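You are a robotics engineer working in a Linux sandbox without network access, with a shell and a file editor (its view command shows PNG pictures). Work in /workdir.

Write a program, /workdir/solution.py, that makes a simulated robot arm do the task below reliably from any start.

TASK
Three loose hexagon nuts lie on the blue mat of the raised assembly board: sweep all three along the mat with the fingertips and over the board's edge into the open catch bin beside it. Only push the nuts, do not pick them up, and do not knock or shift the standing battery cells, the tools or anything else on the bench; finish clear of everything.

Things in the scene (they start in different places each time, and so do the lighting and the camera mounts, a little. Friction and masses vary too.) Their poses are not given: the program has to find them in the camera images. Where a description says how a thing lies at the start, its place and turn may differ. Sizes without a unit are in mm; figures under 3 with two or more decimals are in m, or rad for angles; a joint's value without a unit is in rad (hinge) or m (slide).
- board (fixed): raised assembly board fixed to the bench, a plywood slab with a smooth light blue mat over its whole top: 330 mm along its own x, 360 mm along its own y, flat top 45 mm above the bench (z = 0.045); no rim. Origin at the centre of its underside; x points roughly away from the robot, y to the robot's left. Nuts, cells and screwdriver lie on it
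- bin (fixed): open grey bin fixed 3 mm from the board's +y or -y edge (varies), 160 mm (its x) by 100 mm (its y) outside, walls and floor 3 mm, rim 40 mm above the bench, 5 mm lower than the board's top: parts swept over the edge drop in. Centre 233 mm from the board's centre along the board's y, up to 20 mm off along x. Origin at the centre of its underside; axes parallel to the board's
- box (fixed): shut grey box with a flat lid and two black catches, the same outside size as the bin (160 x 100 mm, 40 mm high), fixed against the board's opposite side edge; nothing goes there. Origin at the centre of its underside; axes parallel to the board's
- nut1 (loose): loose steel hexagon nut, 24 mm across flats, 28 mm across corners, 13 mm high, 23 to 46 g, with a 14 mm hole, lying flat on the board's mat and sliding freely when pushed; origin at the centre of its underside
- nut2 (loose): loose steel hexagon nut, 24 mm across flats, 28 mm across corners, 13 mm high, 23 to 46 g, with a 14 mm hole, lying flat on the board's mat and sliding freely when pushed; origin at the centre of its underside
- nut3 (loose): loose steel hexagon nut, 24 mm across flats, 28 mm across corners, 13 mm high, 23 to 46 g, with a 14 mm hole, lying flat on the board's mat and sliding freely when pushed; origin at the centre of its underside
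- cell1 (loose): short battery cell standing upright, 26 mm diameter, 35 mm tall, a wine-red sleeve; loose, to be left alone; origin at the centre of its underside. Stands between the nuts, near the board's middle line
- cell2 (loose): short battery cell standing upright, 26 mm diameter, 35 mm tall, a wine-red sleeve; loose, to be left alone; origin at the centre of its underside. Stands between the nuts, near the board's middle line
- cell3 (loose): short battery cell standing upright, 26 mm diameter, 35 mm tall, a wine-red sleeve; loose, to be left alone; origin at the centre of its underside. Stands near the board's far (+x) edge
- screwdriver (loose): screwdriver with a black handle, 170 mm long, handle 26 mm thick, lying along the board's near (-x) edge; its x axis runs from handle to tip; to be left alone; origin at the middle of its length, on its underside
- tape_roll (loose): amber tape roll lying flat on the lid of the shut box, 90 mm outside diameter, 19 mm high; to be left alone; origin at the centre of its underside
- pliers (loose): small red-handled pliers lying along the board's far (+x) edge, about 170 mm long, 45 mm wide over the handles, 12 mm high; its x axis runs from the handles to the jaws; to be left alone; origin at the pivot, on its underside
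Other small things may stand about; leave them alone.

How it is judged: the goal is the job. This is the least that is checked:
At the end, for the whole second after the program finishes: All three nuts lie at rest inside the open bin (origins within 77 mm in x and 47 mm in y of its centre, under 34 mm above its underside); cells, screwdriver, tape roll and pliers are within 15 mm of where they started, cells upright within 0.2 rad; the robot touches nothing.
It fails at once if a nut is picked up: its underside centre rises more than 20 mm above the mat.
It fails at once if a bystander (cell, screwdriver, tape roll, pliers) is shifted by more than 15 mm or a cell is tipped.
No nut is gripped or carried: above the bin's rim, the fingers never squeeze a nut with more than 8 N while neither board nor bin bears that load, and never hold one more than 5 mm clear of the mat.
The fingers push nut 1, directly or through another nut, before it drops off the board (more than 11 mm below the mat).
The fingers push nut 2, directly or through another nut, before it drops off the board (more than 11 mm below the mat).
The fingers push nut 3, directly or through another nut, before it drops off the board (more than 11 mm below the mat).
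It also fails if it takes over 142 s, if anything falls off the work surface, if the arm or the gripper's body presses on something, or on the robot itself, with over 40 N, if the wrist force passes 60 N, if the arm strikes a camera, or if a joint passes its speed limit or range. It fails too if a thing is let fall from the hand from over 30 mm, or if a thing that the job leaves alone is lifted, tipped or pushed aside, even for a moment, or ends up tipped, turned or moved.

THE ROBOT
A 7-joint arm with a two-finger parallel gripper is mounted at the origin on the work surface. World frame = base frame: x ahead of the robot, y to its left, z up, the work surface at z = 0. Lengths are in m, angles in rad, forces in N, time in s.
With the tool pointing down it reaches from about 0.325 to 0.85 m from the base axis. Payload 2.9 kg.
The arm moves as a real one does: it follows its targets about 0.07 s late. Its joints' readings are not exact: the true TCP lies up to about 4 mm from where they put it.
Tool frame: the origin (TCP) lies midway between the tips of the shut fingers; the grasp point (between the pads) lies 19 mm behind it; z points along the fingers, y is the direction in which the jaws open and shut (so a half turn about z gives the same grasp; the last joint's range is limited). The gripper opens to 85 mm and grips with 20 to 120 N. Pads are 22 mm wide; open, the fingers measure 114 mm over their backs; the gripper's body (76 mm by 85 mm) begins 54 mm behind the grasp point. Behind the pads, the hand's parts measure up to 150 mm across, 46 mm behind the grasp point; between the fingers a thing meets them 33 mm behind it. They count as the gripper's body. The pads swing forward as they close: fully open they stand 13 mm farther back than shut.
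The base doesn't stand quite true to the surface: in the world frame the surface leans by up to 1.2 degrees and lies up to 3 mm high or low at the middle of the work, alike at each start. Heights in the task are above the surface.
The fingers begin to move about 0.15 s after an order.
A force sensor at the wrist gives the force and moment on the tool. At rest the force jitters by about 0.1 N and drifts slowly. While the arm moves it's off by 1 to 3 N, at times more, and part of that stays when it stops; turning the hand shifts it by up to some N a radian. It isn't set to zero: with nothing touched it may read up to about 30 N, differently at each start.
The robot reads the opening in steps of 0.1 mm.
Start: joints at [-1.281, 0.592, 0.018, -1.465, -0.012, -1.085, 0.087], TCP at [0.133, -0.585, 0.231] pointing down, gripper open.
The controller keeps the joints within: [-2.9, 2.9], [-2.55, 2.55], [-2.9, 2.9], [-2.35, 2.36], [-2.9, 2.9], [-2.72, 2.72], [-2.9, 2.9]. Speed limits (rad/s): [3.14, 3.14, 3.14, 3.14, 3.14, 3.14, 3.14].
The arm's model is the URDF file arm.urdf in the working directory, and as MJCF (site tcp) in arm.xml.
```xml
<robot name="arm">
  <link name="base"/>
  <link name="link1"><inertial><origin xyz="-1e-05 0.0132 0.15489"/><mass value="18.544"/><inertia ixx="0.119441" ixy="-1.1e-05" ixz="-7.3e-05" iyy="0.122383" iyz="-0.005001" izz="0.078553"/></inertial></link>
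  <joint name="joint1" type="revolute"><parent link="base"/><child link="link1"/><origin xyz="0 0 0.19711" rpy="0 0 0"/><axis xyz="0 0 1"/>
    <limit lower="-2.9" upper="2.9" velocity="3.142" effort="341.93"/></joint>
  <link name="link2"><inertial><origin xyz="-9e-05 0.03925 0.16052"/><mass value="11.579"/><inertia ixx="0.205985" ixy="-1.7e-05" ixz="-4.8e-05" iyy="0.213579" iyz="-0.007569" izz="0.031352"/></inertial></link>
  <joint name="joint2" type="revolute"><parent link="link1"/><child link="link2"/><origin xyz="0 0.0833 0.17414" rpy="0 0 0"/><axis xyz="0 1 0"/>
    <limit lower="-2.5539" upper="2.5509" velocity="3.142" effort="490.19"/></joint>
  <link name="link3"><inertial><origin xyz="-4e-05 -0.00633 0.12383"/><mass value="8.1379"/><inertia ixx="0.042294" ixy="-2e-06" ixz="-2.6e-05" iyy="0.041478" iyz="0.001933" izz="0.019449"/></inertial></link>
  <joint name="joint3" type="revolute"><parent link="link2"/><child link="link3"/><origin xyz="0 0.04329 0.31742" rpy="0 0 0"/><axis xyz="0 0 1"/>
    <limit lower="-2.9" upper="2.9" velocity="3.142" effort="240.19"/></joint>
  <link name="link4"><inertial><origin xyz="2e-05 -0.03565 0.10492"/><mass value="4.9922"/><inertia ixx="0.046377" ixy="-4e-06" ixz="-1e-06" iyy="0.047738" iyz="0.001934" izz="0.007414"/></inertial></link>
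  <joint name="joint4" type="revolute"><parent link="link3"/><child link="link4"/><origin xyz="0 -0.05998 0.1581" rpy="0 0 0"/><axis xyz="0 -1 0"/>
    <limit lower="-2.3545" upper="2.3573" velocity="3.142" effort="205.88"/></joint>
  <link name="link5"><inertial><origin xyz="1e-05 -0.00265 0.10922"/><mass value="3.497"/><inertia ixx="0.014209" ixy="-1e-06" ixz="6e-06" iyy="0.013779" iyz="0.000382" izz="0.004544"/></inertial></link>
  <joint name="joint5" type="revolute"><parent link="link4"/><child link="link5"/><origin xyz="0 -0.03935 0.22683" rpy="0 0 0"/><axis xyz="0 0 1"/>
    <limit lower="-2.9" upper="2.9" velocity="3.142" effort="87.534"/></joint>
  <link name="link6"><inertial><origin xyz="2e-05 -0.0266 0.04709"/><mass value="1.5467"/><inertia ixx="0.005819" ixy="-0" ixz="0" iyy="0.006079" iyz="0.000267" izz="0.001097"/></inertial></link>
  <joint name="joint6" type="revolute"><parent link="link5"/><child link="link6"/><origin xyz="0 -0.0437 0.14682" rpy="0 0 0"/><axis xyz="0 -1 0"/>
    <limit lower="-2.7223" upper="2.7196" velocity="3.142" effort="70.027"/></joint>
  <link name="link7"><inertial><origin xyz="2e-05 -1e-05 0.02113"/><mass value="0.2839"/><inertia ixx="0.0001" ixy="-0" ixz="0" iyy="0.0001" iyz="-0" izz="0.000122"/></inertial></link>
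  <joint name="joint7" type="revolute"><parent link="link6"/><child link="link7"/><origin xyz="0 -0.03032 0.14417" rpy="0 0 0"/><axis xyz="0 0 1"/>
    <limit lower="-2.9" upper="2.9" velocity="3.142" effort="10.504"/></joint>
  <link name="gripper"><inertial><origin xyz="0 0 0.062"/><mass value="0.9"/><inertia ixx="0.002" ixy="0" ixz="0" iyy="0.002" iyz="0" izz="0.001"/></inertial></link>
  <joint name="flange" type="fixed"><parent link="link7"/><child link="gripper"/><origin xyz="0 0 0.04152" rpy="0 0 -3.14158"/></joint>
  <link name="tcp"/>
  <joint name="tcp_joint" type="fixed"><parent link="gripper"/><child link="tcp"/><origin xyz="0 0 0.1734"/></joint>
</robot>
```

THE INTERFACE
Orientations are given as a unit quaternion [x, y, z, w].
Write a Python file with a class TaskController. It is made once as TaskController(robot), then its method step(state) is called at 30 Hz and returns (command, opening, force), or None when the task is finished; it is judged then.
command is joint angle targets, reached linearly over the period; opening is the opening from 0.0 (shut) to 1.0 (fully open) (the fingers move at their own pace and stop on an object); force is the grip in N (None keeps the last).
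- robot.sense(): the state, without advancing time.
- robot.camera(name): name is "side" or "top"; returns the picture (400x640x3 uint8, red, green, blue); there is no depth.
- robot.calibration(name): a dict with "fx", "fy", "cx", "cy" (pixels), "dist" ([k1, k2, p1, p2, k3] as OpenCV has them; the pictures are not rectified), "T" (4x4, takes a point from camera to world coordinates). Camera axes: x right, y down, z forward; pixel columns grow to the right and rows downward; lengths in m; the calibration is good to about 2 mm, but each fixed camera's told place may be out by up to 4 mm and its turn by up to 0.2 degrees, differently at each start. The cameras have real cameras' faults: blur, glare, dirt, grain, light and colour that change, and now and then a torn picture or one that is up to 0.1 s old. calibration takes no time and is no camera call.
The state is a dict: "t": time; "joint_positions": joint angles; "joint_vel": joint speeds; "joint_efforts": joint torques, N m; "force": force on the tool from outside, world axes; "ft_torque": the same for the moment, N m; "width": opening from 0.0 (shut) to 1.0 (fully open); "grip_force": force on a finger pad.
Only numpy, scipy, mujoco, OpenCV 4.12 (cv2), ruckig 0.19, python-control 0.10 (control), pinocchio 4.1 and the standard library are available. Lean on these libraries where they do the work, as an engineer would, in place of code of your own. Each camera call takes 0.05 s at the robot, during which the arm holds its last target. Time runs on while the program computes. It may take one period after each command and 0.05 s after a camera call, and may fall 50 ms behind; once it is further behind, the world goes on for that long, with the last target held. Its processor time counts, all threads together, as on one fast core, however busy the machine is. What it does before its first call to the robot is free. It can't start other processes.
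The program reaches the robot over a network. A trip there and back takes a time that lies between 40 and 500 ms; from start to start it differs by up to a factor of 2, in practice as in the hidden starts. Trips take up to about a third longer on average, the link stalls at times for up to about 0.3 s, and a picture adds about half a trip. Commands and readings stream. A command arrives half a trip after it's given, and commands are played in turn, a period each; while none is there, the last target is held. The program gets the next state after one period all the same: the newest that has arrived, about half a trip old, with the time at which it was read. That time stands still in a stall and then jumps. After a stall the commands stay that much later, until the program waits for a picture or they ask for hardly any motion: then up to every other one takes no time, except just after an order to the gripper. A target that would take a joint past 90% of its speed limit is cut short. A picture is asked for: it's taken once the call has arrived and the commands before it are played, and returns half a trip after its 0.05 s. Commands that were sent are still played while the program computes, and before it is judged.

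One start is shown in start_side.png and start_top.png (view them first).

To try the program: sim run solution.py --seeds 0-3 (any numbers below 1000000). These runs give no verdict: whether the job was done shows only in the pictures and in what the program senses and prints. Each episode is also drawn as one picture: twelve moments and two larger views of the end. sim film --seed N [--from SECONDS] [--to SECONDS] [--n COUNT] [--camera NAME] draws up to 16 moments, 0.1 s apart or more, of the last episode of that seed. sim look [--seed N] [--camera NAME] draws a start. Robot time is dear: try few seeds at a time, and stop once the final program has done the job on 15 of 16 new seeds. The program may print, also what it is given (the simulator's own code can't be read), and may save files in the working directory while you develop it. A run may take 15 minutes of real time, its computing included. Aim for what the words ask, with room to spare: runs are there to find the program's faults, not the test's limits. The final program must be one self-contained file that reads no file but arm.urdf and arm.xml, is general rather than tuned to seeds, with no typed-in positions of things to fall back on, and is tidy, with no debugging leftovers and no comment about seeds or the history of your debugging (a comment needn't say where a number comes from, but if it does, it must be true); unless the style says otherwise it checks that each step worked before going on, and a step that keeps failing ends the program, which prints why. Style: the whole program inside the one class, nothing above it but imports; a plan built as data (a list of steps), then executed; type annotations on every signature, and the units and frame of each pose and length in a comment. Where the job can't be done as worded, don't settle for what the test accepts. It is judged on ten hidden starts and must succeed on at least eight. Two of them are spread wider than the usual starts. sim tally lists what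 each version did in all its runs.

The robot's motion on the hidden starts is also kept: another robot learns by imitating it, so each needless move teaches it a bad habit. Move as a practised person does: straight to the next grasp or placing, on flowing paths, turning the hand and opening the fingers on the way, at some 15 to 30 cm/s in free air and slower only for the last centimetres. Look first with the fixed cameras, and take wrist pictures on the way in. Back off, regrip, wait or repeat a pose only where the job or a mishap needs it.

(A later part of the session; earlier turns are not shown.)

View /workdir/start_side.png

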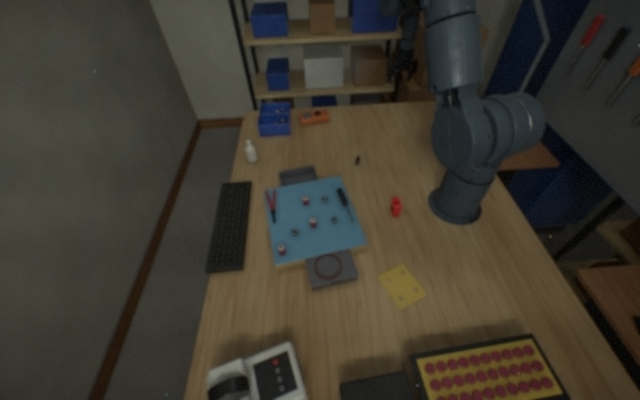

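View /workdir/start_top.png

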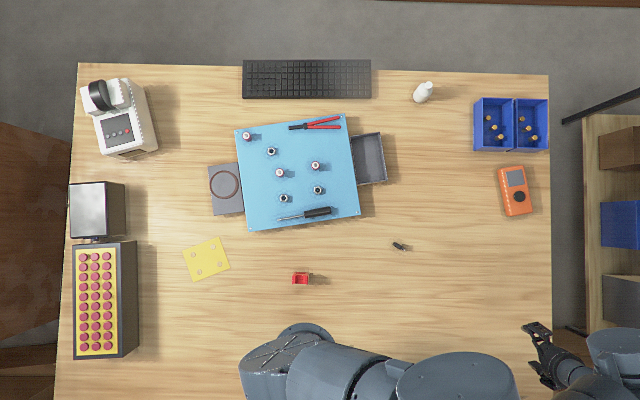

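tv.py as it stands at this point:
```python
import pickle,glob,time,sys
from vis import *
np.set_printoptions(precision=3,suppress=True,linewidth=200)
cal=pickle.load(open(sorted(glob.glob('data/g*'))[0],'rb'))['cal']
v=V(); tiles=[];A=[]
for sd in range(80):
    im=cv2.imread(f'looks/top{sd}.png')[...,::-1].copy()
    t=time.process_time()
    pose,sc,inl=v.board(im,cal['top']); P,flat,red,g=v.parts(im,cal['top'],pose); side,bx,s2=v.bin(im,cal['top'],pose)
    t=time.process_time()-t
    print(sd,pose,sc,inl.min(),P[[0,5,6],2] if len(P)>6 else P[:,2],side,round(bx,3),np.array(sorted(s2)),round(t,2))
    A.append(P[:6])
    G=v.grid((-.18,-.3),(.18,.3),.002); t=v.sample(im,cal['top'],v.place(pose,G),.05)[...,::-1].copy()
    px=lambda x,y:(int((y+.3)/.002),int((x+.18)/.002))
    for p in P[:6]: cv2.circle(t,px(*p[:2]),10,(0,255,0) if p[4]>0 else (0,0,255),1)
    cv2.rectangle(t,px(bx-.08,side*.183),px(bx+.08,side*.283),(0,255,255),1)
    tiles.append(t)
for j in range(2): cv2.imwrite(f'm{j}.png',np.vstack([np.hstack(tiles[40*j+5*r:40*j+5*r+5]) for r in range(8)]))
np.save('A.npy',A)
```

```bash
cd /workdir; cat > solution.py <<'E'
from collections.abc import Generator
from typing import Any, NamedTuple

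import cv2
import mujoco
import numpy as np
from scipy import interpolate, ndimage, optimize
from scipy.spatial.transform import Rotation


class TaskController:
    """Sweeps three nuts off the board into the bin, one stroke for each.

    The fingers stand a little less than a nut's width apart, so the nut rides in the notch
    between their edges and follows a curved stroke without being gripped.

    Lengths are in m, angles in rad, forces in N and times in s.
    World frame: the robot's base. Board frame: origin at the board's centre, x away from the
    robot, y to its left. A board pose is (x, y, yaw) in the world frame. A hand pose is the
    TCP's (x, y, height above the mat, yaw of the tool's x) in the world frame, tool down.
    """

    class Step(NamedTuple):
        action: str  # "move", "check" or "finish"
        poses: np.ndarray | None = None  # move: hand poses along the path (m, rad; world frame)
        nut: np.ndarray | None = None  # move: (x, y) of the nut to be met (m, world frame)
        left: np.ndarray | None = None  # check: (x, y) of the nuts still to go (m, board frame)

    class Failure(Exception):
        """A fault that ends the program."""

    # The scene (m; board frame, heights above the bench or the mat).
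    BOARD_HALF = np.array([0.165, 0.180])
    MAT_HEIGHT = 0.045
    BIN_Y, BIN_HALF, BIN_RIM, BIN_FLOOR = 0.233, np.array([0.080, 0.050]), 0.040, 0.003
    NUT_COUNT, NUT_RADIUS, NUT_HEIGHT = 3, 0.014, 0.013
    CELL_RADIUS, CELL_HEIGHT = 0.013, 0.035
    TOOL_STRIP = 0.130  # the tools lie along the edges: the hand keeps to smaller |x|
    # The bench as the arm feels it, measured by touch: z = a x + b y + c (m, world frame).
    BENCH_SLOPE, BENCH_Z0 = np.array([-0.0133, -0.0090]), 0.0075
    PIXEL = 0.0015  # m per pixel of the rectified pictures

    # The hand (m; tool frame, heights above the mat).
    OPENING, GRIP_FORCE = 0.020 / 0.085, 20.0  # share of the full opening; N
    FINGERS_HALF = np.array([0.014, 0.025])  # footprint of both fingers below a cell's top
    NUT_LEAD = 0.019  # a nut's centre ahead of the TCP while it rides in the notch
    RUN_UP = 0.020  # free travel from where the fingers come down to the nut
    OVERRUN = 0.030  # how far a nut's centre is taken past the board's edge
    SKIM, HOP, CLEAR = 0.0065, 0.068, 0.140  # heights: pushing, travelling, finished
    WANTED_GAP, LEAST_GAP = 0.022, 0.005  # room between a stroke and anything else
    LINK_RADII = (0.10, 0.09, 0.075, 0.065, 0.06, 0.05, 0.06)  # from link 2 to the TCP

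    # Motion.
    PERIOD = 1 / 30
    AIR_SPEED, PUSH_SPEED, MEET_SPEED, ACCELERATION = 0.30, 0.13, 0.06, 0.7  # m/s; m/s^2
    AIR_RATE, LOW_RATE = 1.3, 0.26  # joint speeds (rad/s); the servos sag above about 0.3
    WRIST_RANGE, INNER_REACH = 2.7, 0.38  # rad either way; m from the base axis
    STICTION = np.array([0, 0.005, 0, 0.0045, 0, 0.0055, 0])  # joint friction / stiffness (rad)
    SERVO_TIME = 0.25  # s in which the servos' integrators take over a load
    FORCE_LIMIT = 15.0  # N above the resting reading: the hand has run into something
    MAX_FAULTS, MAX_LOOKS = 4, 4

    def __init__(self, robot: Any) -> None:
        self.model = mujoco.MjModel.from_xml_path("arm.xml")
        self.data = mujoco.MjData(self.model)
        self.robot = robot
        self.cameras = {name: robot.calibration(name) for name in ("top", "side")}
        self.state: dict[str, Any] = {}
        self.joints = np.zeros(7)  # last joint target (rad)
        self.friction = np.zeros(7)  # friction each joint now meets, as a joint offset (rad)
        self.absorbed = np.zeros(7)  # the part of it that the servos already carry (rad)
        self.board = np.zeros(3)  # board pose from both cameras
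        self.board_top = np.zeros(3)  # board pose as the top camera alone has it
        self.bin = np.zeros(2)  # the bin's centre (m, board frame)
        self.nuts = np.zeros((0, 2))  # nuts on the mat (m, board frame)
        self.room = np.zeros((0, 0))  # distance to cells and tools over the mat grid (m)
        self.mat_grid = self.grid(-self.BOARD_HALF + 0.005, self.BOARD_HALF - 0.005, self.PIXEL)
        self.skim = self.SKIM
        self.program = self.run()

    def step(self, state: dict[str, Any]) -> tuple[np.ndarray, float, float] | None:
        self.state = state
        target = next(self.program, None)
        return None if target is None else (target, self.OPENING, self.GRIP_FORCE)

    # ------------------------------------------------------------------ executing the plan

    def run(self) -> Generator[np.ndarray, None, None]:
        """Looks, plans and executes; a step that fails leads to a new plan."""
        self.joints = np.array(self.state["joint_positions"])
        try:
            self.survey()
            for _ in range(self.MAX_FAULTS + 1):
                fault = yield from self.execute(self.plan())
                if fault is None:
                    print("Done: all nuts are in the bin.")
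                    return
                print(f"Fault: {fault}.")
            raise self.Failure("too many faults")
        except self.Failure as failure:
            print(f"Giving up: {failure}.")

    def execute(self, plan: list[Step]) -> Generator[np.ndarray, None, str | None]:
        """Runs the steps in turn; returns the first fault, or None."""
        for step in plan:
            if step.action == "move":
                fault = yield from self.move(step.poses, step.nut)
            elif step.action == "check":
                fault = self.check_board(step.left)
            else:
                fault = self.check_finished()
            if fault:
                return fault
        return None

    def move(self, poses: np.ndarray,
             nut: np.ndarray | None) -> Generator[np.ndarray, None, str | None]:
        """Follows a path of hand poses; lifts the hand if it runs into something."""
        rest = np.array(self.state["force"])
        for joints in self.trajectory(poses, nut):
            load = self.state["force"] - rest
            if np.linalg.norm(load) > self.FORCE_LIMIT:
                here = self.hand_pose(self.joints)
                lift = self.curve([here, here + [0, 0, 0.01, 0],
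                                   [*here[:2], max(self.HOP, here[2] + 0.02), here[3]]])
                yield from map(self.command, self.trajectory(lift, None))
                if load[2] > self.FORCE_LIMIT / 2:
                    self.skim = self.SKIM + 0.002
                self.check_board(self.nuts)
                return f"the hand met a force of {np.linalg.norm(load):.0f} N"
            yield self.command(joints)
        return None

    def command(self, joints: np.ndarray) -> np.ndarray:
        """Joint target plus a fading lead that frees a joint from friction when it reverses."""
        change = joints - self.joints
        self.joints = joints
        self.friction = np.clip(self.friction + 8 * change, -self.STICTION, self.STICTION)
        lead = self.friction - self.absorbed
        self.absorbed = self.absorbed + lead * self.PERIOD / self.SERVO_TIME
        return joints + lead

    def check_board(self, expected: np.ndarray) -> str | None:
        """Checks that only the expected nuts (m, board frame) lie on the mat, and notes them."""
        for _ in range(2):
            seen, _, _ = self.find_parts(self.robot.camera("top"))
            seen = seen[~self.hidden(seen, self.MAT_HEIGHT, self.joints)]
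            shifts = self.distances(expected, seen)
            missing = expected[shifts > 0.008]
            covered = self.hidden(missing, self.MAT_HEIGHT, self.joints, margin=0.03)
            self.nuts = np.vstack([seen, missing[covered]])
            if (self.distances(seen, expected) <= 0.008).all():
                self.nuts = expected
                return None
        return "a nut lies on the mat where none should"

    def check_finished(self) -> str | None:
        """Checks that the mat is bare of nuts and that all of them lie in the bin."""
        image = self.robot.camera("top")
        return self.check_board(np.zeros((0, 2)))

    # ------------------------------------------------------------------ planning

    def plan(self) -> list[Step]:
        """A stroke and a check for each nut, nearest the bin first, then a last check."""
        steps, exits = [], []
        hand = self.hand_pose(self.joints)
        left = self.nuts[np.argsort(-self.nuts[:, 1] * self.bin[1])]
        while len(left):
            for index, nut in enumerate(left):
                others = np.delete(left, index, axis=0)
                stroke = self.find_stroke(nut, others, exits, hand[3])
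                if stroke is not None:
                    break
            else:
                raise self.Failure("no nut has a free way to the bin")
            left, end = others, stroke[-1]
            exits.append(self.to_board(self.board, end[:2])[0])
            ahead = end[:2] - stroke[-2, :2]
            ahead /= np.linalg.norm(ahead)
            way = [*self.approach(hand, stroke[0]), *stroke,
                   [*(end[:2] + 0.02 * ahead), self.HOP / 2, end[3]]]
            hand = np.array([*(end[:2] + 0.03 * ahead), self.HOP, end[3]])
            way.append(hand if len(left) else self.resting_pose(hand))
            steps.append(self.Step("move", self.curve(way), self.to_world(self.board, nut)))
            if len(left):
                steps.append(self.Step("check", left=left))
        if not steps:
            rest = self.resting_pose(hand)
            steps.append(self.Step("move", self.curve([hand, (hand + rest) / 2, rest])))
        return [*steps, self.Step("finish")]

    def find_stroke(self, nut: np.ndarray, others: np.ndarray, exits: list[float],
                    yaw: float) -> np.ndarray | None:
        """Hand poses of the best stroke that takes a nut into the bin, or None.

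        nut, the other nuts and the x of the earlier strokes' exits are in m in the board frame;
        yaw is the hand's before the stroke. The candidates are cubic Bezier curves.
        """
        side = np.sign(self.bin[1])
        first, last, offset = (a.ravel() for a in np.meshgrid(
            np.radians([-80, -60, -45, *range(-32, 33, 8), 45, 60, 80]),
            np.radians(np.arange(-32, 33, 8)), np.linspace(-0.042, 0.042, 7)))
        start, finish = (np.c_[np.sin(a), side * np.cos(a)] for a in (first, last))
        goal = np.c_[self.bin[0] + offset,
                     np.full_like(offset, side * (self.BOARD_HALF[1] + self.OVERRUN))]
        span = np.linalg.norm(goal - nut, axis=1, keepdims=True)
        bezier = interpolate.BPoly(np.array([np.broadcast_to(nut, goal.shape), nut + start * span / 3,
                                             goal - finish * span / 3, goal])[:, None], [0, 1])
        share = np.linspace(0, 1, 20)
        centre, ahead = bezier(share), bezier(share, 1)  # indexed by sample, candidate, axis
        ahead /= np.linalg.norm(ahead, axis=2, keepdims=True)
        tcp = np.concatenate([[nut - (self.NUT_LEAD + self.RUN_UP) * start],
                              centre - self.NUT_LEAD * ahead])
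        ahead = np.concatenate([[start], ahead])

        room = self.room
        for other in others:
            room = np.minimum(room, np.linalg.norm(self.mat_grid - other, axis=2) - self.NUT_RADIUS)
        outline = self.grid(-np.ones(2), np.ones(2), 1.0).reshape(-1, 2, 1, 1, 1)
        fingers = (tcp + outline[:, 0] * self.FINGERS_HALF[0] * ahead
                   + outline[:, 1] * self.FINGERS_HALF[1] * ahead[..., ::-1] * [-1, 1])
        gap = np.minimum(self.look_up(room, fingers).min(axis=0)[1:],
                         self.look_up(room, centre) - self.NUT_RADIUS)
        gap = np.vstack([self.look_up(room, fingers[:, 0]).min(axis=0), gap])

        world = self.to_world(self.board, tcp)
        yaws = np.unwrap(np.arctan2(ahead[..., 1], ahead[..., 0]), axis=0) + self.board[2]
        yaws += np.pi * np.round((yaw - yaws[0]) / np.pi)
        wrist = np.arctan2(world[..., 1], world[..., 0]) - yaws
        flip = np.abs(wrist).max(axis=0) > self.WRIST_RANGE
        yaws += np.pi * flip * np.sign(wrist.mean(axis=0))

        steps = np.linalg.norm(np.diff(centre, axis=0), axis=2)
        turns = np.abs(np.diff(yaws[1:], axis=0))
        crossing = np.abs(centre[..., 1]) > self.BOARD_HALF[1] - 0.005
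        off_centre = (np.abs(centre[..., 0] - self.bin[0]) * crossing).max(axis=0)
        cost = (steps.sum(axis=0) + 0.06 * turns.sum(axis=0) + 0.3 * flip
                + 15 * np.maximum(self.WANTED_GAP - gap.min(axis=0), 0)
                + 10 * np.maximum(self.WANTED_GAP - gap, 0).mean(axis=0)
                + 3 * np.maximum(off_centre - 0.040, 0)
                + sum(np.maximum(0.028 - np.abs(goal[:, 0] - x), 0) for x in exits))
        cost[(gap.min(axis=0) < self.LEAST_GAP) | ((turns / steps).max(axis=0) > 1 / 0.025)
             | (off_centre > self.BIN_HALF[0] - 2 * self.NUT_RADIUS)] = np.inf
        best = int(cost.argmin())
        if np.isinf(cost[best]):
            return None
        return np.c_[world[:, best], np.full(len(world), self.skim), yaws[:, best]]

    def approach(self, hand: np.ndarray, entry: np.ndarray) -> np.ndarray:
        """Hand poses from hand to above entry, over the cells and wide of the robot's base."""
        above = np.array([*entry[:2], self.HOP, entry[3]])
        count = max(3, int(np.linalg.norm(above[:2] - hand[:2]) / 0.07) + 2)
        way = np.linspace(hand, above, count)
        reach = np.linalg.norm(way[:, :2], axis=1, keepdims=True)
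        way[:, :2] *= np.maximum(1, min(self.INNER_REACH, reach[0, 0], reach[-1, 0]) / reach)
        return way

    def resting_pose(self, hand: np.ndarray) -> np.ndarray:
        """The nearest raised hand pose that leaves the top camera a view of mat and bin."""
        mat = self.mat_grid[::20, ::20].reshape(-1, 2)
        corners = self.bin + self.grid(-np.ones(2), np.ones(2), 0.5).reshape(-1, 2) * self.BIN_HALF
        watched = np.vstack([mat[np.abs(mat[:, 0]) < self.TOOL_STRIP], corners])
        shifts = self.grid((-0.16, 0.08), (0.04, 0.32), 0.04).reshape(-1, 2) * [1, np.sign(self.bin[1])]
        options = []
        for shift in shifts[np.argsort(np.linalg.norm(shifts, axis=1))]:
            xy = hand[:2] + shift
            if self.INNER_REACH < np.linalg.norm(xy) < 0.78:
                swing = np.arctan2(xy[1], xy[0]) - np.arctan2(hand[1], hand[0])
                pose = np.array([*xy, self.CLEAR, hand[3] + swing])
                joints = self.solve(pose, self.joints, rounds=8)
                options.append((self.hidden(watched, self.BIN_RIM, joints).sum(), pose))
                if options[-1][0] == 0:
                    break
        return min(options, key=lambda option: option[0])[1]

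    @staticmethod
    def curve(way: list) -> np.ndarray:
        """Hand poses about 3 mm apart on a spline that rounds the corners of a list of them."""
        knots = np.r_[0, 0, np.linspace(0, 1, len(way) - 1), 1, 1]
        poses = interpolate.BSpline(knots, np.array(way), 2)(np.linspace(0, 1, 40 * len(way)))
        length = np.r_[0, np.linalg.norm(np.diff(poses, axis=0) * [1, 1, 1, 0.02], axis=1).cumsum()]
        marks = np.linspace(0, length[-1], int(length[-1] / 0.003) + 3)
        return interpolate.make_interp_spline(length, poses, k=1)(marks)

    def trajectory(self, poses: np.ndarray, nut: np.ndarray | None) -> np.ndarray:
        """Joint targets, one per period, along hand poses; slow where the hand meets the nut."""
        joints = [self.solve(poses[0], self.joints, rounds=3)]
        for pose in poses[1:]:
            joints.append(self.solve(pose, joints[-1]))
        joints = np.array(joints)
        if (np.abs(joints) > self.model.jnt_range[:, 1] - 0.01).any():
            raise self.Failure("the path leaves the arm's range")

        moves = np.gradient(poses * [1, 1, 1, 0.02], axis=0)
        spacing = float(np.linalg.norm(moves, axis=1).mean())
        bend = np.linalg.norm(np.gradient(moves, axis=0), axis=1) / spacing ** 2
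        airborne = np.interp(poses[:, 2], [0.025, 0.055], [0, 1])
        rate = self.LOW_RATE + airborne * (self.AIR_RATE - self.LOW_RATE)
        speed = np.minimum.reduce([
            self.PUSH_SPEED + airborne * (self.AIR_SPEED - self.PUSH_SPEED),
            rate * spacing / np.abs(np.gradient(joints, axis=0)).max(axis=1),
            np.sqrt(self.ACCELERATION / (bend + 1e-6))])
        if nut is not None:
            near = np.linalg.norm(poses[:, :2] - nut, axis=1)
            meeting = (np.abs(near - self.NUT_LEAD - 0.004) < 0.010) & (airborne == 0)
            meeting[np.where(airborne == 0, near, np.inf).argmin():] = False
            speed[meeting] = np.minimum(speed[meeting], self.MEET_SPEED)
        speed[[0, -1]] = 0
        index = np.arange(len(speed))
        speed = np.sqrt((speed ** 2 + 2 * self.ACCELERATION * spacing
                         * np.abs(index[:, None] - index)).min(axis=1))
        times = np.r_[0, (2 * spacing / (speed[1:] + speed[:-1])).cumsum()]
        ticks = np.arange(-2 * self.PERIOD, times[-1] + 4 * self.PERIOD, self.PERIOD)
        progress = ndimage.gaussian_filter1d(np.interp(ticks, times, index), 1.5, mode="nearest")
        return interpolate.make_interp_spline(index, joints)(progress)

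    # ------------------------------------------------------------------ the arm

    def kinematics(self, joints: np.ndarray) -> tuple[np.ndarray, np.ndarray]:
        """The TCP's position (m) and rotation matrix in the world frame."""
        self.data.qpos[:] = joints
        mujoco.mj_kinematics(self.model, self.data)
        return self.data.site("tcp").xpos.copy(), self.data.site("tcp").xmat.reshape(3, 3).copy()

    def hand_pose(self, joints: np.ndarray) -> np.ndarray:
        """The hand pose at these joint angles."""
        position, rotation = self.kinematics(joints)
        height = position[2] - self.bench(position[:2]) - self.MAT_HEIGHT
        return np.array([*position[:2], height, np.arctan2(rotation[1, 0], rotation[0, 0])])

    def solve(self, pose: np.ndarray, joints: np.ndarray, rounds: int = 1) -> np.ndarray:
        """Joint angles for a hand pose by Newton steps from joints; joint 3 stays as it is."""
        goal = np.array([*pose[:2], self.bench(pose[:2]) + self.MAT_HEIGHT + pose[2]])
        cos, sin = np.cos(pose[3]), np.sin(pose[3])
        facing = np.array([[cos, sin, 0], [sin, -cos, 0], [0, 0, -1]])
        joints, jacobian, free = joints.copy(), np.zeros((6, 7)), [0, 1, 3, 4, 5, 6]
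        for _ in range(rounds):
            position, rotation = self.kinematics(joints)
            mujoco.mj_comPos(self.model, self.data)
            mujoco.mj_jacSite(self.model, self.data, jacobian[:3], jacobian[3:], 0)
            error = np.r_[goal - position, Rotation.from_matrix(facing @ rotation.T).as_rotvec()]
            change = np.linalg.solve(jacobian[:, free], error)
            joints[free] += change / max(1.0, np.abs(change).max() / 0.6)
        return joints

    def hidden(self, points: np.ndarray, height: float, joints: np.ndarray,
               margin: float = 0.0) -> np.ndarray:
        """Which points (m, board frame; height above the bench) the arm hides from the top camera."""
        tip, _ = self.kinematics(joints)
        chain = np.vstack([self.data.xpos[2:], tip])
        centres = np.linspace(chain[:-1], chain[1:], 8).reshape(-1, 3)
        eye = self.cameras["top"]["T"][:3, 3]
        xy = self.to_world(self.board_top, points)
        rays = np.c_[xy, self.bench(xy) + height] - eye
        rays /= np.linalg.norm(rays, axis=1, keepdims=True)
        miss = np.linalg.norm(np.cross(rays[:, None], centres - eye), axis=2)
        return (miss < np.tile(self.LINK_RADII, 8) + margin).any(axis=1)

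    # ------------------------------------------------------------------ seeing

    def survey(self) -> None:
        """Finds board, bin, nuts and obstacles before the arm moves."""
        for look in range(self.MAX_LOOKS):
            image = self.robot.camera("top")
            pose = self.find_board(image, "top")
            if pose is None:
                fault = "the board is not found"
                continue
            self.board = self.board_top = pose
            centre = self.find_bin(image)
            nuts, cells, tools = self.find_parts(image)
            if centre is None or len(nuts) < self.NUT_COUNT:
                fault = "the bin is not found" if centre is None else f"{len(nuts)} nuts are found"
                continue
            second = self.find_board(self.robot.camera("side"), "side")
            if second is not None and np.linalg.norm(second[:2] - pose[:2]) < 0.016:
                self.board = pose + (second - pose) * [0.5, 0.3, 0.0]
            elif look == 0:
                continue
            self.bin, self.nuts = centre, nuts[:self.NUT_COUNT]
            blocked = tools | (np.abs(self.mat_grid[..., 0]) > self.TOOL_STRIP)
            self.room = ndimage.distance_transform_edt(~blocked) * self.PIXEL
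            for cell in cells:
                self.room = np.minimum(
                    self.room, np.linalg.norm(self.mat_grid - cell, axis=2) - self.CELL_RADIUS)
            return
        raise self.Failure(fault)

    def find_board(self, image: np.ndarray, camera: str) -> np.ndarray | None:
        """The board pose: a coarse search for a blue rectangle, then a fit to its edges."""
        red, green, blue = cv2.split(image.astype(np.float32))
        cell = 0.006
        bench = self.grid((0.1, -0.6), (1.06, 0.6), cell)  # m, world frame
        tint = self.rectify(np.log((green + 20) / (red + 20)), camera, bench, self.MAT_HEIGHT)
        size = np.round(2 * self.BOARD_HALF[::-1] / cell).astype(int) | 1
        best, pose = -np.inf, np.zeros(3)
        for degrees in range(-42, 43, 3):
            turn = cv2.getRotationMatrix2D((tint.shape[1] / 2, tint.shape[0] / 2), -degrees, 1)
            turned = cv2.warpAffine(tint, turn, tint.shape[::-1], borderMode=cv2.BORDER_REPLICATE)
            _, score, _, at = cv2.minMaxLoc(cv2.blur(turned, size) - cv2.blur(turned, size + 8))
            if score > best:
                pixel = cv2.invertAffineTransform(turn) @ [*at, 1]
                best, pose = score, np.r_[bench[0, 0] + cell * pixel[::-1], np.radians(degrees)]

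        blueness = cv2.GaussianBlur((green + blue) / 2 - red, (0, 0), 0.7)
        normals = np.repeat([[1.0, 0], [-1, 0], [0, 1], [0, -1]], 40, axis=0)
        along = np.tile(np.linspace(-0.92, 0.92, 40), 4)[:, None] * np.abs(normals[:, ::-1])
        rim = (normals + along) * self.BOARD_HALF
        for reach in (0.020, 0.009):
            offsets = np.arange(-reach, reach, 0.0005)
            probes = self.to_world(pose, rim[:, None] + offsets[:, None] * normals[:, None])
            slopes = ndimage.gaussian_filter1d(self.rectify(blueness, camera, probes, self.MAT_HEIGHT),
                                               4, order=1, mode="nearest")
            edge = probes[np.arange(len(rim)), slopes.argmin(axis=1)]
            fit = optimize.least_squares(
                lambda p: (self.to_board(p[:3], edge) * normals).sum(axis=1) - np.abs(normals) @ p[3:],
                np.r_[pose, self.BOARD_HALF], loss="cauchy", f_scale=0.001)
            pose = fit.x[:3]
        support = (np.abs(fit.fun) < 0.0025).reshape(4, -1).mean(axis=1)
        sized = np.abs(fit.x[3:] / self.BOARD_HALF - 1).max() < 0.04
        return pose if sized and support.min() > 0.35 and support.mean() > 0.7 else None

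    def find_bin(self, image: np.ndarray) -> np.ndarray | None:
        """The bin's centre (m, board frame): on the side without the tape roll, between its ends."""
        redness = self.redness(self.log_colour(image))
        angles = np.linspace(0, 2 * np.pi, 24, endpoint=False)
        spokes = np.c_[np.cos(angles), np.sin(angles)]
        smooth, tape = cv2.GaussianBlur(redness, (0, 0), 0.7), []
        for y in (self.BIN_Y, -self.BIN_Y):
            centres = self.grid((-0.08, y - 0.016), (0.08, y + 0.016), 0.002).reshape(-1, 1, 2)
            roll, lid = (self.rectify(smooth, "top", self.to_world(self.board_top, centres + r * spokes),
                                      self.BIN_RIM + 0.015) for r in (0.042, 0.032))
            tape.append(np.percentile(roll - lid, 25, axis=1).max())
        if max(tape) < 1.3 * max(min(tape), 0.01):
            return None
        y = self.BIN_Y if tape[0] < tape[1] else -self.BIN_Y
        strip = self.grid((-0.115, y - 0.035), (0.115, y + 0.035), 0.001)
        profile = self.rectify(redness, "top", self.to_world(self.board_top, strip), self.BIN_RIM)
        slope = ndimage.gaussian_filter1d(profile.mean(axis=1), 2, order=1)
        length = round(2 * self.BIN_HALF[0] / 0.001)
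        near_end = (slope[length:] - slope[:-length]).argmax()
        return np.array([strip[near_end, 0, 0] + self.BIN_HALF[0], y])

    def find_parts(self, image: np.ndarray) -> tuple[np.ndarray, np.ndarray, np.ndarray]:
        """Nuts (clearest first) and cells (m, board frame), and the tools' mask on the mat grid.

        All are redder than the mat around them. A nut is dark in the middle, a cell is not.
        """
        flat = self.rectify(image, "top", self.to_world(self.board_top, self.mat_grid), self.MAT_HEIGHT)
        small = cv2.resize(flat, None, fx=0.5, fy=0.5, interpolation=cv2.INTER_AREA)
        mat = cv2.medianBlur(np.pad(small, ((12, 12), (12, 12), (0, 0)), mode="reflect"), 25)
        colour = self.log_colour(flat) - self.log_colour(cv2.resize(mat[12:-12, 12:-12], flat.shape[1::-1]))
        redness, light = self.redness(colour), colour.mean(axis=2)
        body = self.ring_mean(redness, 0.005, 0.013)
        core = self.ring_mean(light, 0, 0.007)
        hole = self.ring_mean(light, 0.008, 0.012) - self.ring_mean(light, 0, 0.005)
        around = cv2.dilate(cv2.GaussianBlur(redness, (0, 0), 2.5),
                            (self.ring(0.024, 0.025) > 0).astype(np.uint8))
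        score = (body - 1.5 * np.maximum(around, 0)) * (body == ndimage.maximum_filter(body, 17))
        peaks = np.argwhere(score > 0.04)
        at = tuple(peaks[np.argsort(-score[tuple(peaks.T)])].T)
        dark = core[at] < -0.55 * body[at]
        nuts = self.mat_grid[at][dark & (hole[at] > 0.4 * body[at])]
        cells = self.mat_grid[at][~dark & (body[at] > 0.1)]

        marked = cv2.GaussianBlur(redness, (0, 0), 1.5) > 0.13
        for part in (*nuts, *cells):
            marked &= np.linalg.norm(self.mat_grid - part, axis=2) > 0.022
        _, labels, boxes, _ = cv2.connectedComponentsWithStats(marked.astype(np.uint8))
        tools = marked & (boxes[:, 2:4].max(axis=1) * self.PIXEL > 0.06)[labels]
        return self.foot(nuts, 0.8 * self.NUT_HEIGHT), self.foot(cells, 0.7 * self.CELL_HEIGHT), tools

    def foot(self, points: np.ndarray, height: float) -> np.ndarray:
        """Where things stand (m, board frame) that show at points with a part height above the mat."""
        eye = self.cameras["top"]["T"][:3, 3]
        below = self.to_board(self.board_top, eye[:2])
        return points + (below - points) * height / (eye[2] - self.MAT_HEIGHT)

    def rectify(self, image: np.ndarray, camera: str, xy: np.ndarray, height: float) -> np.ndarray:
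        """The picture's values at a 2-D array of points (m, world frame) height above the bench."""
        lens = self.cameras[camera]
        points = (np.dstack([xy, self.bench(xy) + height]) - lens["T"][:3, 3]) @ lens["T"][:3, :3]
        x, y = points[..., 0] / points[..., 2], points[..., 1] / points[..., 2]
        k1, k2, p1, p2, k3 = lens["dist"]
        r2 = x * x + y * y
        radial = 1 + r2 * (k1 + r2 * (k2 + r2 * k3))
        u = lens["fx"] * (x * radial + 2 * p1 * x * y + p2 * (r2 + 2 * x * x)) + lens["cx"]
        v = lens["fy"] * (y * radial + 2 * p2 * x * y + p1 * (r2 + 2 * y * y)) + lens["cy"]
        return cv2.remap(image, u.astype(np.float32), v.astype(np.float32), cv2.INTER_LINEAR,
                         borderMode=cv2.BORDER_REPLICATE)

    def ring(self, inner: float, outer: float) -> np.ndarray:
        """Averaging kernel over a ring (radii in m) for rectified pictures."""
        size = int(outer / self.PIXEL) + 1
        radius = np.hypot(*np.mgrid[-size:size + 1, -size:size + 1])
        kernel = np.clip(outer / self.PIXEL - radius + 0.5, 0, 1)
        if inner:
            kernel *= np.clip(radius - inner / self.PIXEL + 0.5, 0, 1)
        return kernel / kernel.sum()

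    def ring_mean(self, values: np.ndarray, inner: float, outer: float) -> np.ndarray:
        """Mean of a rectified picture over a ring (radii in m) about each pixel."""
        return cv2.filter2D(values, -1, self.ring(inner, outer), borderType=cv2.BORDER_CONSTANT)

    @staticmethod
    def log_colour(image: np.ndarray) -> np.ndarray:
        return np.log(image.astype(np.float32) + 20)

    @staticmethod
    def redness(log_colour: np.ndarray) -> np.ndarray:
        return log_colour[..., 0] - (log_colour[..., 1] + log_colour[..., 2]) / 2

    # ------------------------------------------------------------------ geometry

    def bench(self, xy: np.ndarray) -> np.ndarray:
        """The bench's z at points (m, world frame)."""
        return xy @ self.BENCH_SLOPE + self.BENCH_Z0

    def look_up(self, field: np.ndarray, points: np.ndarray) -> np.ndarray:
        """Values of a field over the mat grid at points (m, board frame)."""
        index = np.moveaxis((points - self.mat_grid[0, 0]) / self.PIXEL, -1, 0)
        return ndimage.map_coordinates(field, index, order=0, mode="nearest")

    @staticmethod
    def distances(points: np.ndarray, others: np.ndarray) -> np.ndarray:
        """Distance (m) from each point to the nearest of the others; infinite if there are none."""
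        return np.linalg.norm(points[:, None] - others, axis=2).min(axis=1, initial=np.inf)

    @staticmethod
    def grid(low: Any, high: Any, spacing: float) -> np.ndarray:
        """A 2-D array of (x, y) points from corner low to corner high."""
        axes = [np.arange(a, b + spacing / 2, spacing) for a, b in zip(low, high)]
        return np.stack(np.meshgrid(*axes, indexing="ij"), axis=-1)

    @staticmethod
    def to_world(pose: np.ndarray, points: np.ndarray) -> np.ndarray:
        """Points (m) from the frame of the board at pose into the world frame."""
        cos, sin = np.cos(pose[2]), np.sin(pose[2])
        return points @ np.array([[cos, sin], [-sin, cos]]) + pose[:2]

    @staticmethod
    def to_board(pose: np.ndarray, points: np.ndarray) -> np.ndarray:
        """Points (m) from the world frame into the frame of the board at pose."""
        cos, sin = np.cos(pose[2]), np.sin(pose[2])
        return (points - pose[:2]) @ np.array([[cos, -sin], [sin, cos]])
E
cat > off.py <<'E'
import pickle,glob,time,sys,numpy as np,cv2
from solution import TaskController as T
np.set_printoptions(precision=3,suppress=True,linewidth=200)
cal=pickle.load(open(sorted(glob.glob('data/g*'))[0],'rb'))['cal']
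class R:
    def __init__(s,sd): s.im=cv2.imread(f'looks/top{sd}.png')[...,::-1].copy()
    def calibration(s,n): return cal['top']
    def camera(s,n): return s.im
tiles=[]
for sd in range(int(sys.argv[1]),int(sys.argv[2])):
    r=R(sd);c=T(r);c.joints=np.array([-1.281,0.592,0.018,-1.465,-0.012,-1.085,0.087])
    t0=time.process_time()
    try:
        c.survey();t1=time.process_time();P=c.plan();t2=time.process_time()
    except T.Failure as e: print(sd,'FAIL',e);continue
    nn,cc,tools=c.find_parts(r.im)
    G=c.grid((-.18,-.3),(.18,.3),.002); t=c.rectify(r.im,'top',c.to_world(c.board,G),.045)[...,::-1].copy()
    px=lambda p:(int((p[1]+.3)/.002),int((p[0]+.18)/.002))
    t[(c.look_up(c.room,G)<=0)&(abs(G[...,1])<.18)&(abs(G[...,0])<.165),2]=255
    du=[];gaps=[];q7=0
    for s in P:
        if s.action!='move':continue
        J=c.trajectory(s.poses,s.nut);c.joints=J[-1];du.append(len(J)/30);q7=max(q7,abs(J[:,6]).max())
        H=np.array([c.hand_pose(j) for j in J]);low=H[:,2]<.036;B=c.to_board(c.board,H[:,:2]);a=H[:,3]-c.board[2]
        g=9
        for sg in(1,-1):
            F=(B+sg*.025*np.c_[-np.sin(a),np.cos(a)])[low];cv2.polylines(t,[np.array([px(p) for p in F])],False,(0,255,255));g=min(g,c.look_up(c.room,F).min())
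        gaps.append(g)
    tiles.append(t)
    if len(sys.argv)<4 or len(nn)!=3 or len(cc)!=3 or min(gaps)<.015 or q7>2.75 or sum(du)>19: print(sd,len(nn),len(cc),np.array(du),np.array(gaps),round(q7,2),np.array([t1-t0,t2-t1,time.process_time()-t2]))
tiles=tiles[:40]; tiles+=[tiles[0]*0]*(-len(tiles)%5)
cv2.imwrite('m0.png',np.vstack([np.hstack(tiles[5*r:5*r+5]) for r in range(len(tiles)//5)]))
E
OMP_NUM_THREADS=1 python off.py 0 80
```

View /workdir/m0.png

```text
0 3 3 [7.433 4.733 7.2  ] [0.022 0.017 0.021] 2.29 [0.097 0.067 0.149]
1 3 3 [5.167 3.933 5.767] [0.029 0.026 0.024] 1.88 [0.072 0.037 0.108]
2 3 3 [5.333 6.567 5.867] [0.03  0.022 0.023] 2.25 [0.077 0.044 0.108]
3 3 3 [6.033 4.033 8.533] [0.029 0.023 0.024] 2.11 [0.104 0.045 0.109]
4 3 3 [8.733 5.1   8.033] [0.022 0.024 0.011] 2.41 [0.116 0.069 0.136]
5 3 3 [5.3   3.967 6.133] [0.026 0.028 0.022] 2.37 [0.135 0.065 0.158]
6 3 3 [7.467 7.4   5.467] [0.027 0.016 0.019] 2.69 [0.138 0.063 0.162]
7 3 3 [6.3   4.567 7.8  ] [0.03  0.022 0.021] 2.21 [0.117 0.061 0.15 ]
8 3 3 [5.433 4.633 6.867] [0.029 0.022 0.021] 2.54 [0.104 0.051 0.14 ]
9 3 3 [6.033 3.733 7.567] [0.024 0.019 0.022] 2.36 [0.133 0.058 0.11 ]
10 3 3 [6.3   4.1   6.233] [0.02  0.027 0.023] 2.17 [0.081 0.037 0.092]
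11 3 3 [4.933 4.267 6.3  ] [0.029 0.023 0.024] 2.23 [0.078 0.039 0.091]
12 3 3 [8.067 5.433 5.933] [0.024 0.014 0.017] 2.28 [0.071 0.048 0.106]
13 3 3 [5.867 6.533 5.967] [0.024 0.022 0.022] 2.04 [0.074 0.05  0.113]
14 3 3 [4.8   4.267 8.267] [0.025 0.024 0.017] 2.16 [0.083 0.043 0.103]
15 3 3 [6.6   4.433 7.3  ] [0.03  0.023 0.022] 2.79 [0.122 0.057 0.144]
16 3 3 [5.467 4.6   6.2  ] [0.023 0.022 0.022] 1.96 [0.086 0.047 0.118]
17 3 3 [5.267 4.867 5.433] [0.031 0.023 0.021] 2.16 [0.128 0.068 0.139]
18 3 3 [5.433 3.733 7.2  ] [0.03  0.031 0.012] 2.59 [0.118 0.054 0.126]
19 3 3 [5.533 5.367 7.333] [0.022 0.022 0.022] 2.24 [0.106 0.049 0.103]
20 3 3 [6.767 4.3   7.833] [0.027 0.025 0.022] 2.54 [0.087 0.043 0.098]
21 3 3 [6.867 4.5   6.433] [0.027 0.025 0.022] 2.74 [0.118 0.05  0.151]
22 3 3 [6.167 5.3   7.2  ] [0.026 0.025 0.023] 2.44 [0.119 0.06  0.159]
23 3 3 [6.4   4.467 8.767] [0.026 0.03  0.021] 2.51 [0.181 0.189 0.352]
24 3 3 [7.133 4.8   6.4  ] [0.021 0.022 0.023] 1.89 [0.109 0.069 0.142]
25 3 3 [4.633 4.733 7.567] [0.027 0.017 0.022] 1.89 [0.106 0.039 0.091]
26 3 3 [5.233 3.9   8.633] [0.016 0.026 0.023] 2.42 [0.085 0.044 0.106]
27 3 3 [5.9 3.5 6. ] [0.021 0.023 0.025] 2.14 [0.081 0.044 0.109]
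28 3 3 [5.6   5.433 7.133] [0.021 0.024 0.022] 2.14 [0.077 0.043 0.144]
29 3 3 [5.133 4.467 5.833] [0.029 0.019 0.027] 1.94 [0.111 0.063 0.166]
30 3 3 [5.167 6.867 5.667] [0.026 0.021 0.026] 2.14 [0.139 0.087 0.178]
31 3 3 [7.633 4.6   6.967] [0.027 0.021 0.024] 1.89 [0.117 0.064 0.142]
32 3 3 [6.267 7.8   5.9  ] [0.024 0.024 0.019] 2.54 [0.152 0.04  0.108]
33 3 3 [5.967 6.1   5.967] [0.027 0.022 0.019] 1.89 [0.072 0.046 0.096]
34 3 3 [6.033 4.033 6.833] [0.027 0.022 0.023] 2.31 [0.075 0.038 0.089]
35 3 3 [5.533 4.6   6.533] [0.023 0.022 0.025] 2.24 [0.068 0.033 0.095]
36 3 3 [5.8   3.433 5.767] [0.026 0.023 0.023] 2.11 [0.071 0.04  0.088]
37 3 3 [6.833 4.333 7.367] [0.019 0.03  0.019] 1.78 [0.069 0.039 0.09 ]
38 3 3 [5.7   4.067 9.3  ] [0.025 0.028 0.022] 2.6 [0.077 0.038 0.096]
39 3 3 [5.633 4.833 6.067] [0.023 0.017 0.021] 2.49 [0.074 0.041 0.148]
40 3 3 [5.667 4.3   6.967] [0.025 0.025 0.021] 2.74 [0.121 0.054 0.104]
41 3 3 [8.5 3.9 8.1] [0.026 0.027 0.022] 2.81 [0.106 0.052 0.119]
42 3 3 [5.6   5.667 6.033] [0.02  0.022 0.022] 1.92 [0.07  0.064 0.104]
43 3 3 [5.267 4.633 8.5  ] [0.025 0.029 0.023] 1.67 [0.078 0.038 0.141]
44 3 3 [5.467 4.3   7.733] [0.022 0.019 0.021] 1.79 [0.128 0.064 0.148]
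45 3 3 [5.433 3.9   7.1  ] [0.018 0.023 0.024] 2.34 [0.109 0.039 0.094]
46 3 3 [5.467 4.667 6.7  ] [0.023 0.022 0.024] 1.63 [0.096 0.04  0.135]
47 3 3 [5.533 4.467 7.2  ] [0.027 0.013 0.025] 2.12 [0.088 0.061 0.142]
48 3 3 [5.667 4.033 6.533] [0.024 0.027 0.021] 2.56 [0.115 0.039 0.097]
49 3 3 [5.167 4.033 5.767] [0.03  0.024 0.023] 1.67 [0.082 0.043 0.13 ]
50 3 3 [6.567 4.833 7.633] [0.021 0.022 0.022] 1.83 [0.101 0.042 0.108]
51 3 3 [5.633 4.9   8.7  ] [0.029 0.024 0.021] 2.46 [0.122 0.067 0.135]
52 3 3 [6.233 4.367 6.6  ] [0.024 0.026 0.022] 1.96 [0.1   0.065 0.12 ]
53 3 3 [5.367 6.9   6.   ] [0.022 0.023 0.022] 2.14 [0.103 0.047 0.108]
54 3 3 [5.567 5.333 5.733] [0.014 0.023 0.026] 2.3 [0.083 0.042 0.097]
55 3 3 [5.633 5.3   6.1  ] [0.032 0.021 0.022] 2.54 [0.082 0.037 0.1  ]
56 3 3 [6.9   4.167 6.733] [0.021 0.024 0.024] 1.67 [0.084 0.045 0.111]
57 3 3 [6.8   4.2   6.933] [0.021 0.029 0.021] 2.54 [0.092 0.04  0.097]
58 3 3 [5.233 3.933 8.   ] [0.021 0.02  0.022] 2.59 [0.116 0.065 0.137]
59 3 3 [5.767 4.1   6.3  ] [0.014 0.024 0.023] 2.5 [0.105 0.059 0.17 ]
60 3 3 [4.833 4.167 5.733] [0.027 0.031 0.025] 1.43 [0.155 0.065 0.115]
61 3 3 [5.733 4.667 8.1  ] [0.013 0.016 0.023] 2.56 [0.239 0.076 0.212]
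62 3 3 [5.6   4.1   7.567] [0.029 0.023 0.023] 2.58 [0.146 0.07  0.152]
63 3 3 [5.767 3.833 6.167] [0.024 0.024 0.022] 1.87 [0.093 0.06  0.105]
64 3 3 [5.4   3.667 6.2  ] [0.023 0.026 0.022] 2.36 [0.14  0.059 0.106]
65 3 3 [5.767 5.2   7.6  ] [0.029 0.022 0.024] 2.51 [0.094 0.065 0.111]
66 3 3 [6.967 4.233 6.933] [0.03  0.024 0.022] 2.58 [0.112 0.053 0.176]
67 3 3 [5.233 4.033 5.867] [0.023 0.022 0.022] 1.78 [0.128 0.059 0.149]
68 3 3 [5.233 4.133 7.7  ] [0.026 0.023 0.021] 2.01 [0.132 0.071 0.155]
69 3 3 [4.7   5.267 5.7  ] [0.024 0.021 0.021] 1.6 [0.128 0.046 0.127]
70 3 3 [8.2   4.867 5.6  ] [0.026 0.021 0.022] 1.96 [0.123 0.084 0.096]
71 3 3 [7.433 4.8   8.967] [0.026 0.022 0.021] 2.76 [0.084 0.037 0.103]
72 3 3 [5.433 4.933 7.4  ] [0.027 0.022 0.023] 2.03 [0.08  0.038 0.095]
73 3 3 [6.267 5.267 7.8  ] [0.024 0.022 0.022] 1.87 [0.08  0.041 0.096]
74 3 3 [5.9   4.7   6.633] [0.018 0.023 0.019] 2.47 [0.077 0.038 0.108]
75 3 3 [5.767 6.1   7.333] [0.021 0.019 0.014] 1.96 [0.096 0.046 0.101]
76 3 3 [5.933 4.733 6.033] [0.026 0.023 0.021] 2.46 [0.095 0.058 0.122]
77 3 3 [5.967 4.333 6.667] [0.026 0.022 0.022] 2.12 [0.11  0.065 0.119]
78 3 3 [5.467 4.4   6.933] [0.025 0.022 0.026] 1.73 [0.129 0.074 0.155]
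79 3 3 [5.6   7.6   5.633] [0.026 0.016 0.026] 1.98 [0.153 0.077 0.106]
```

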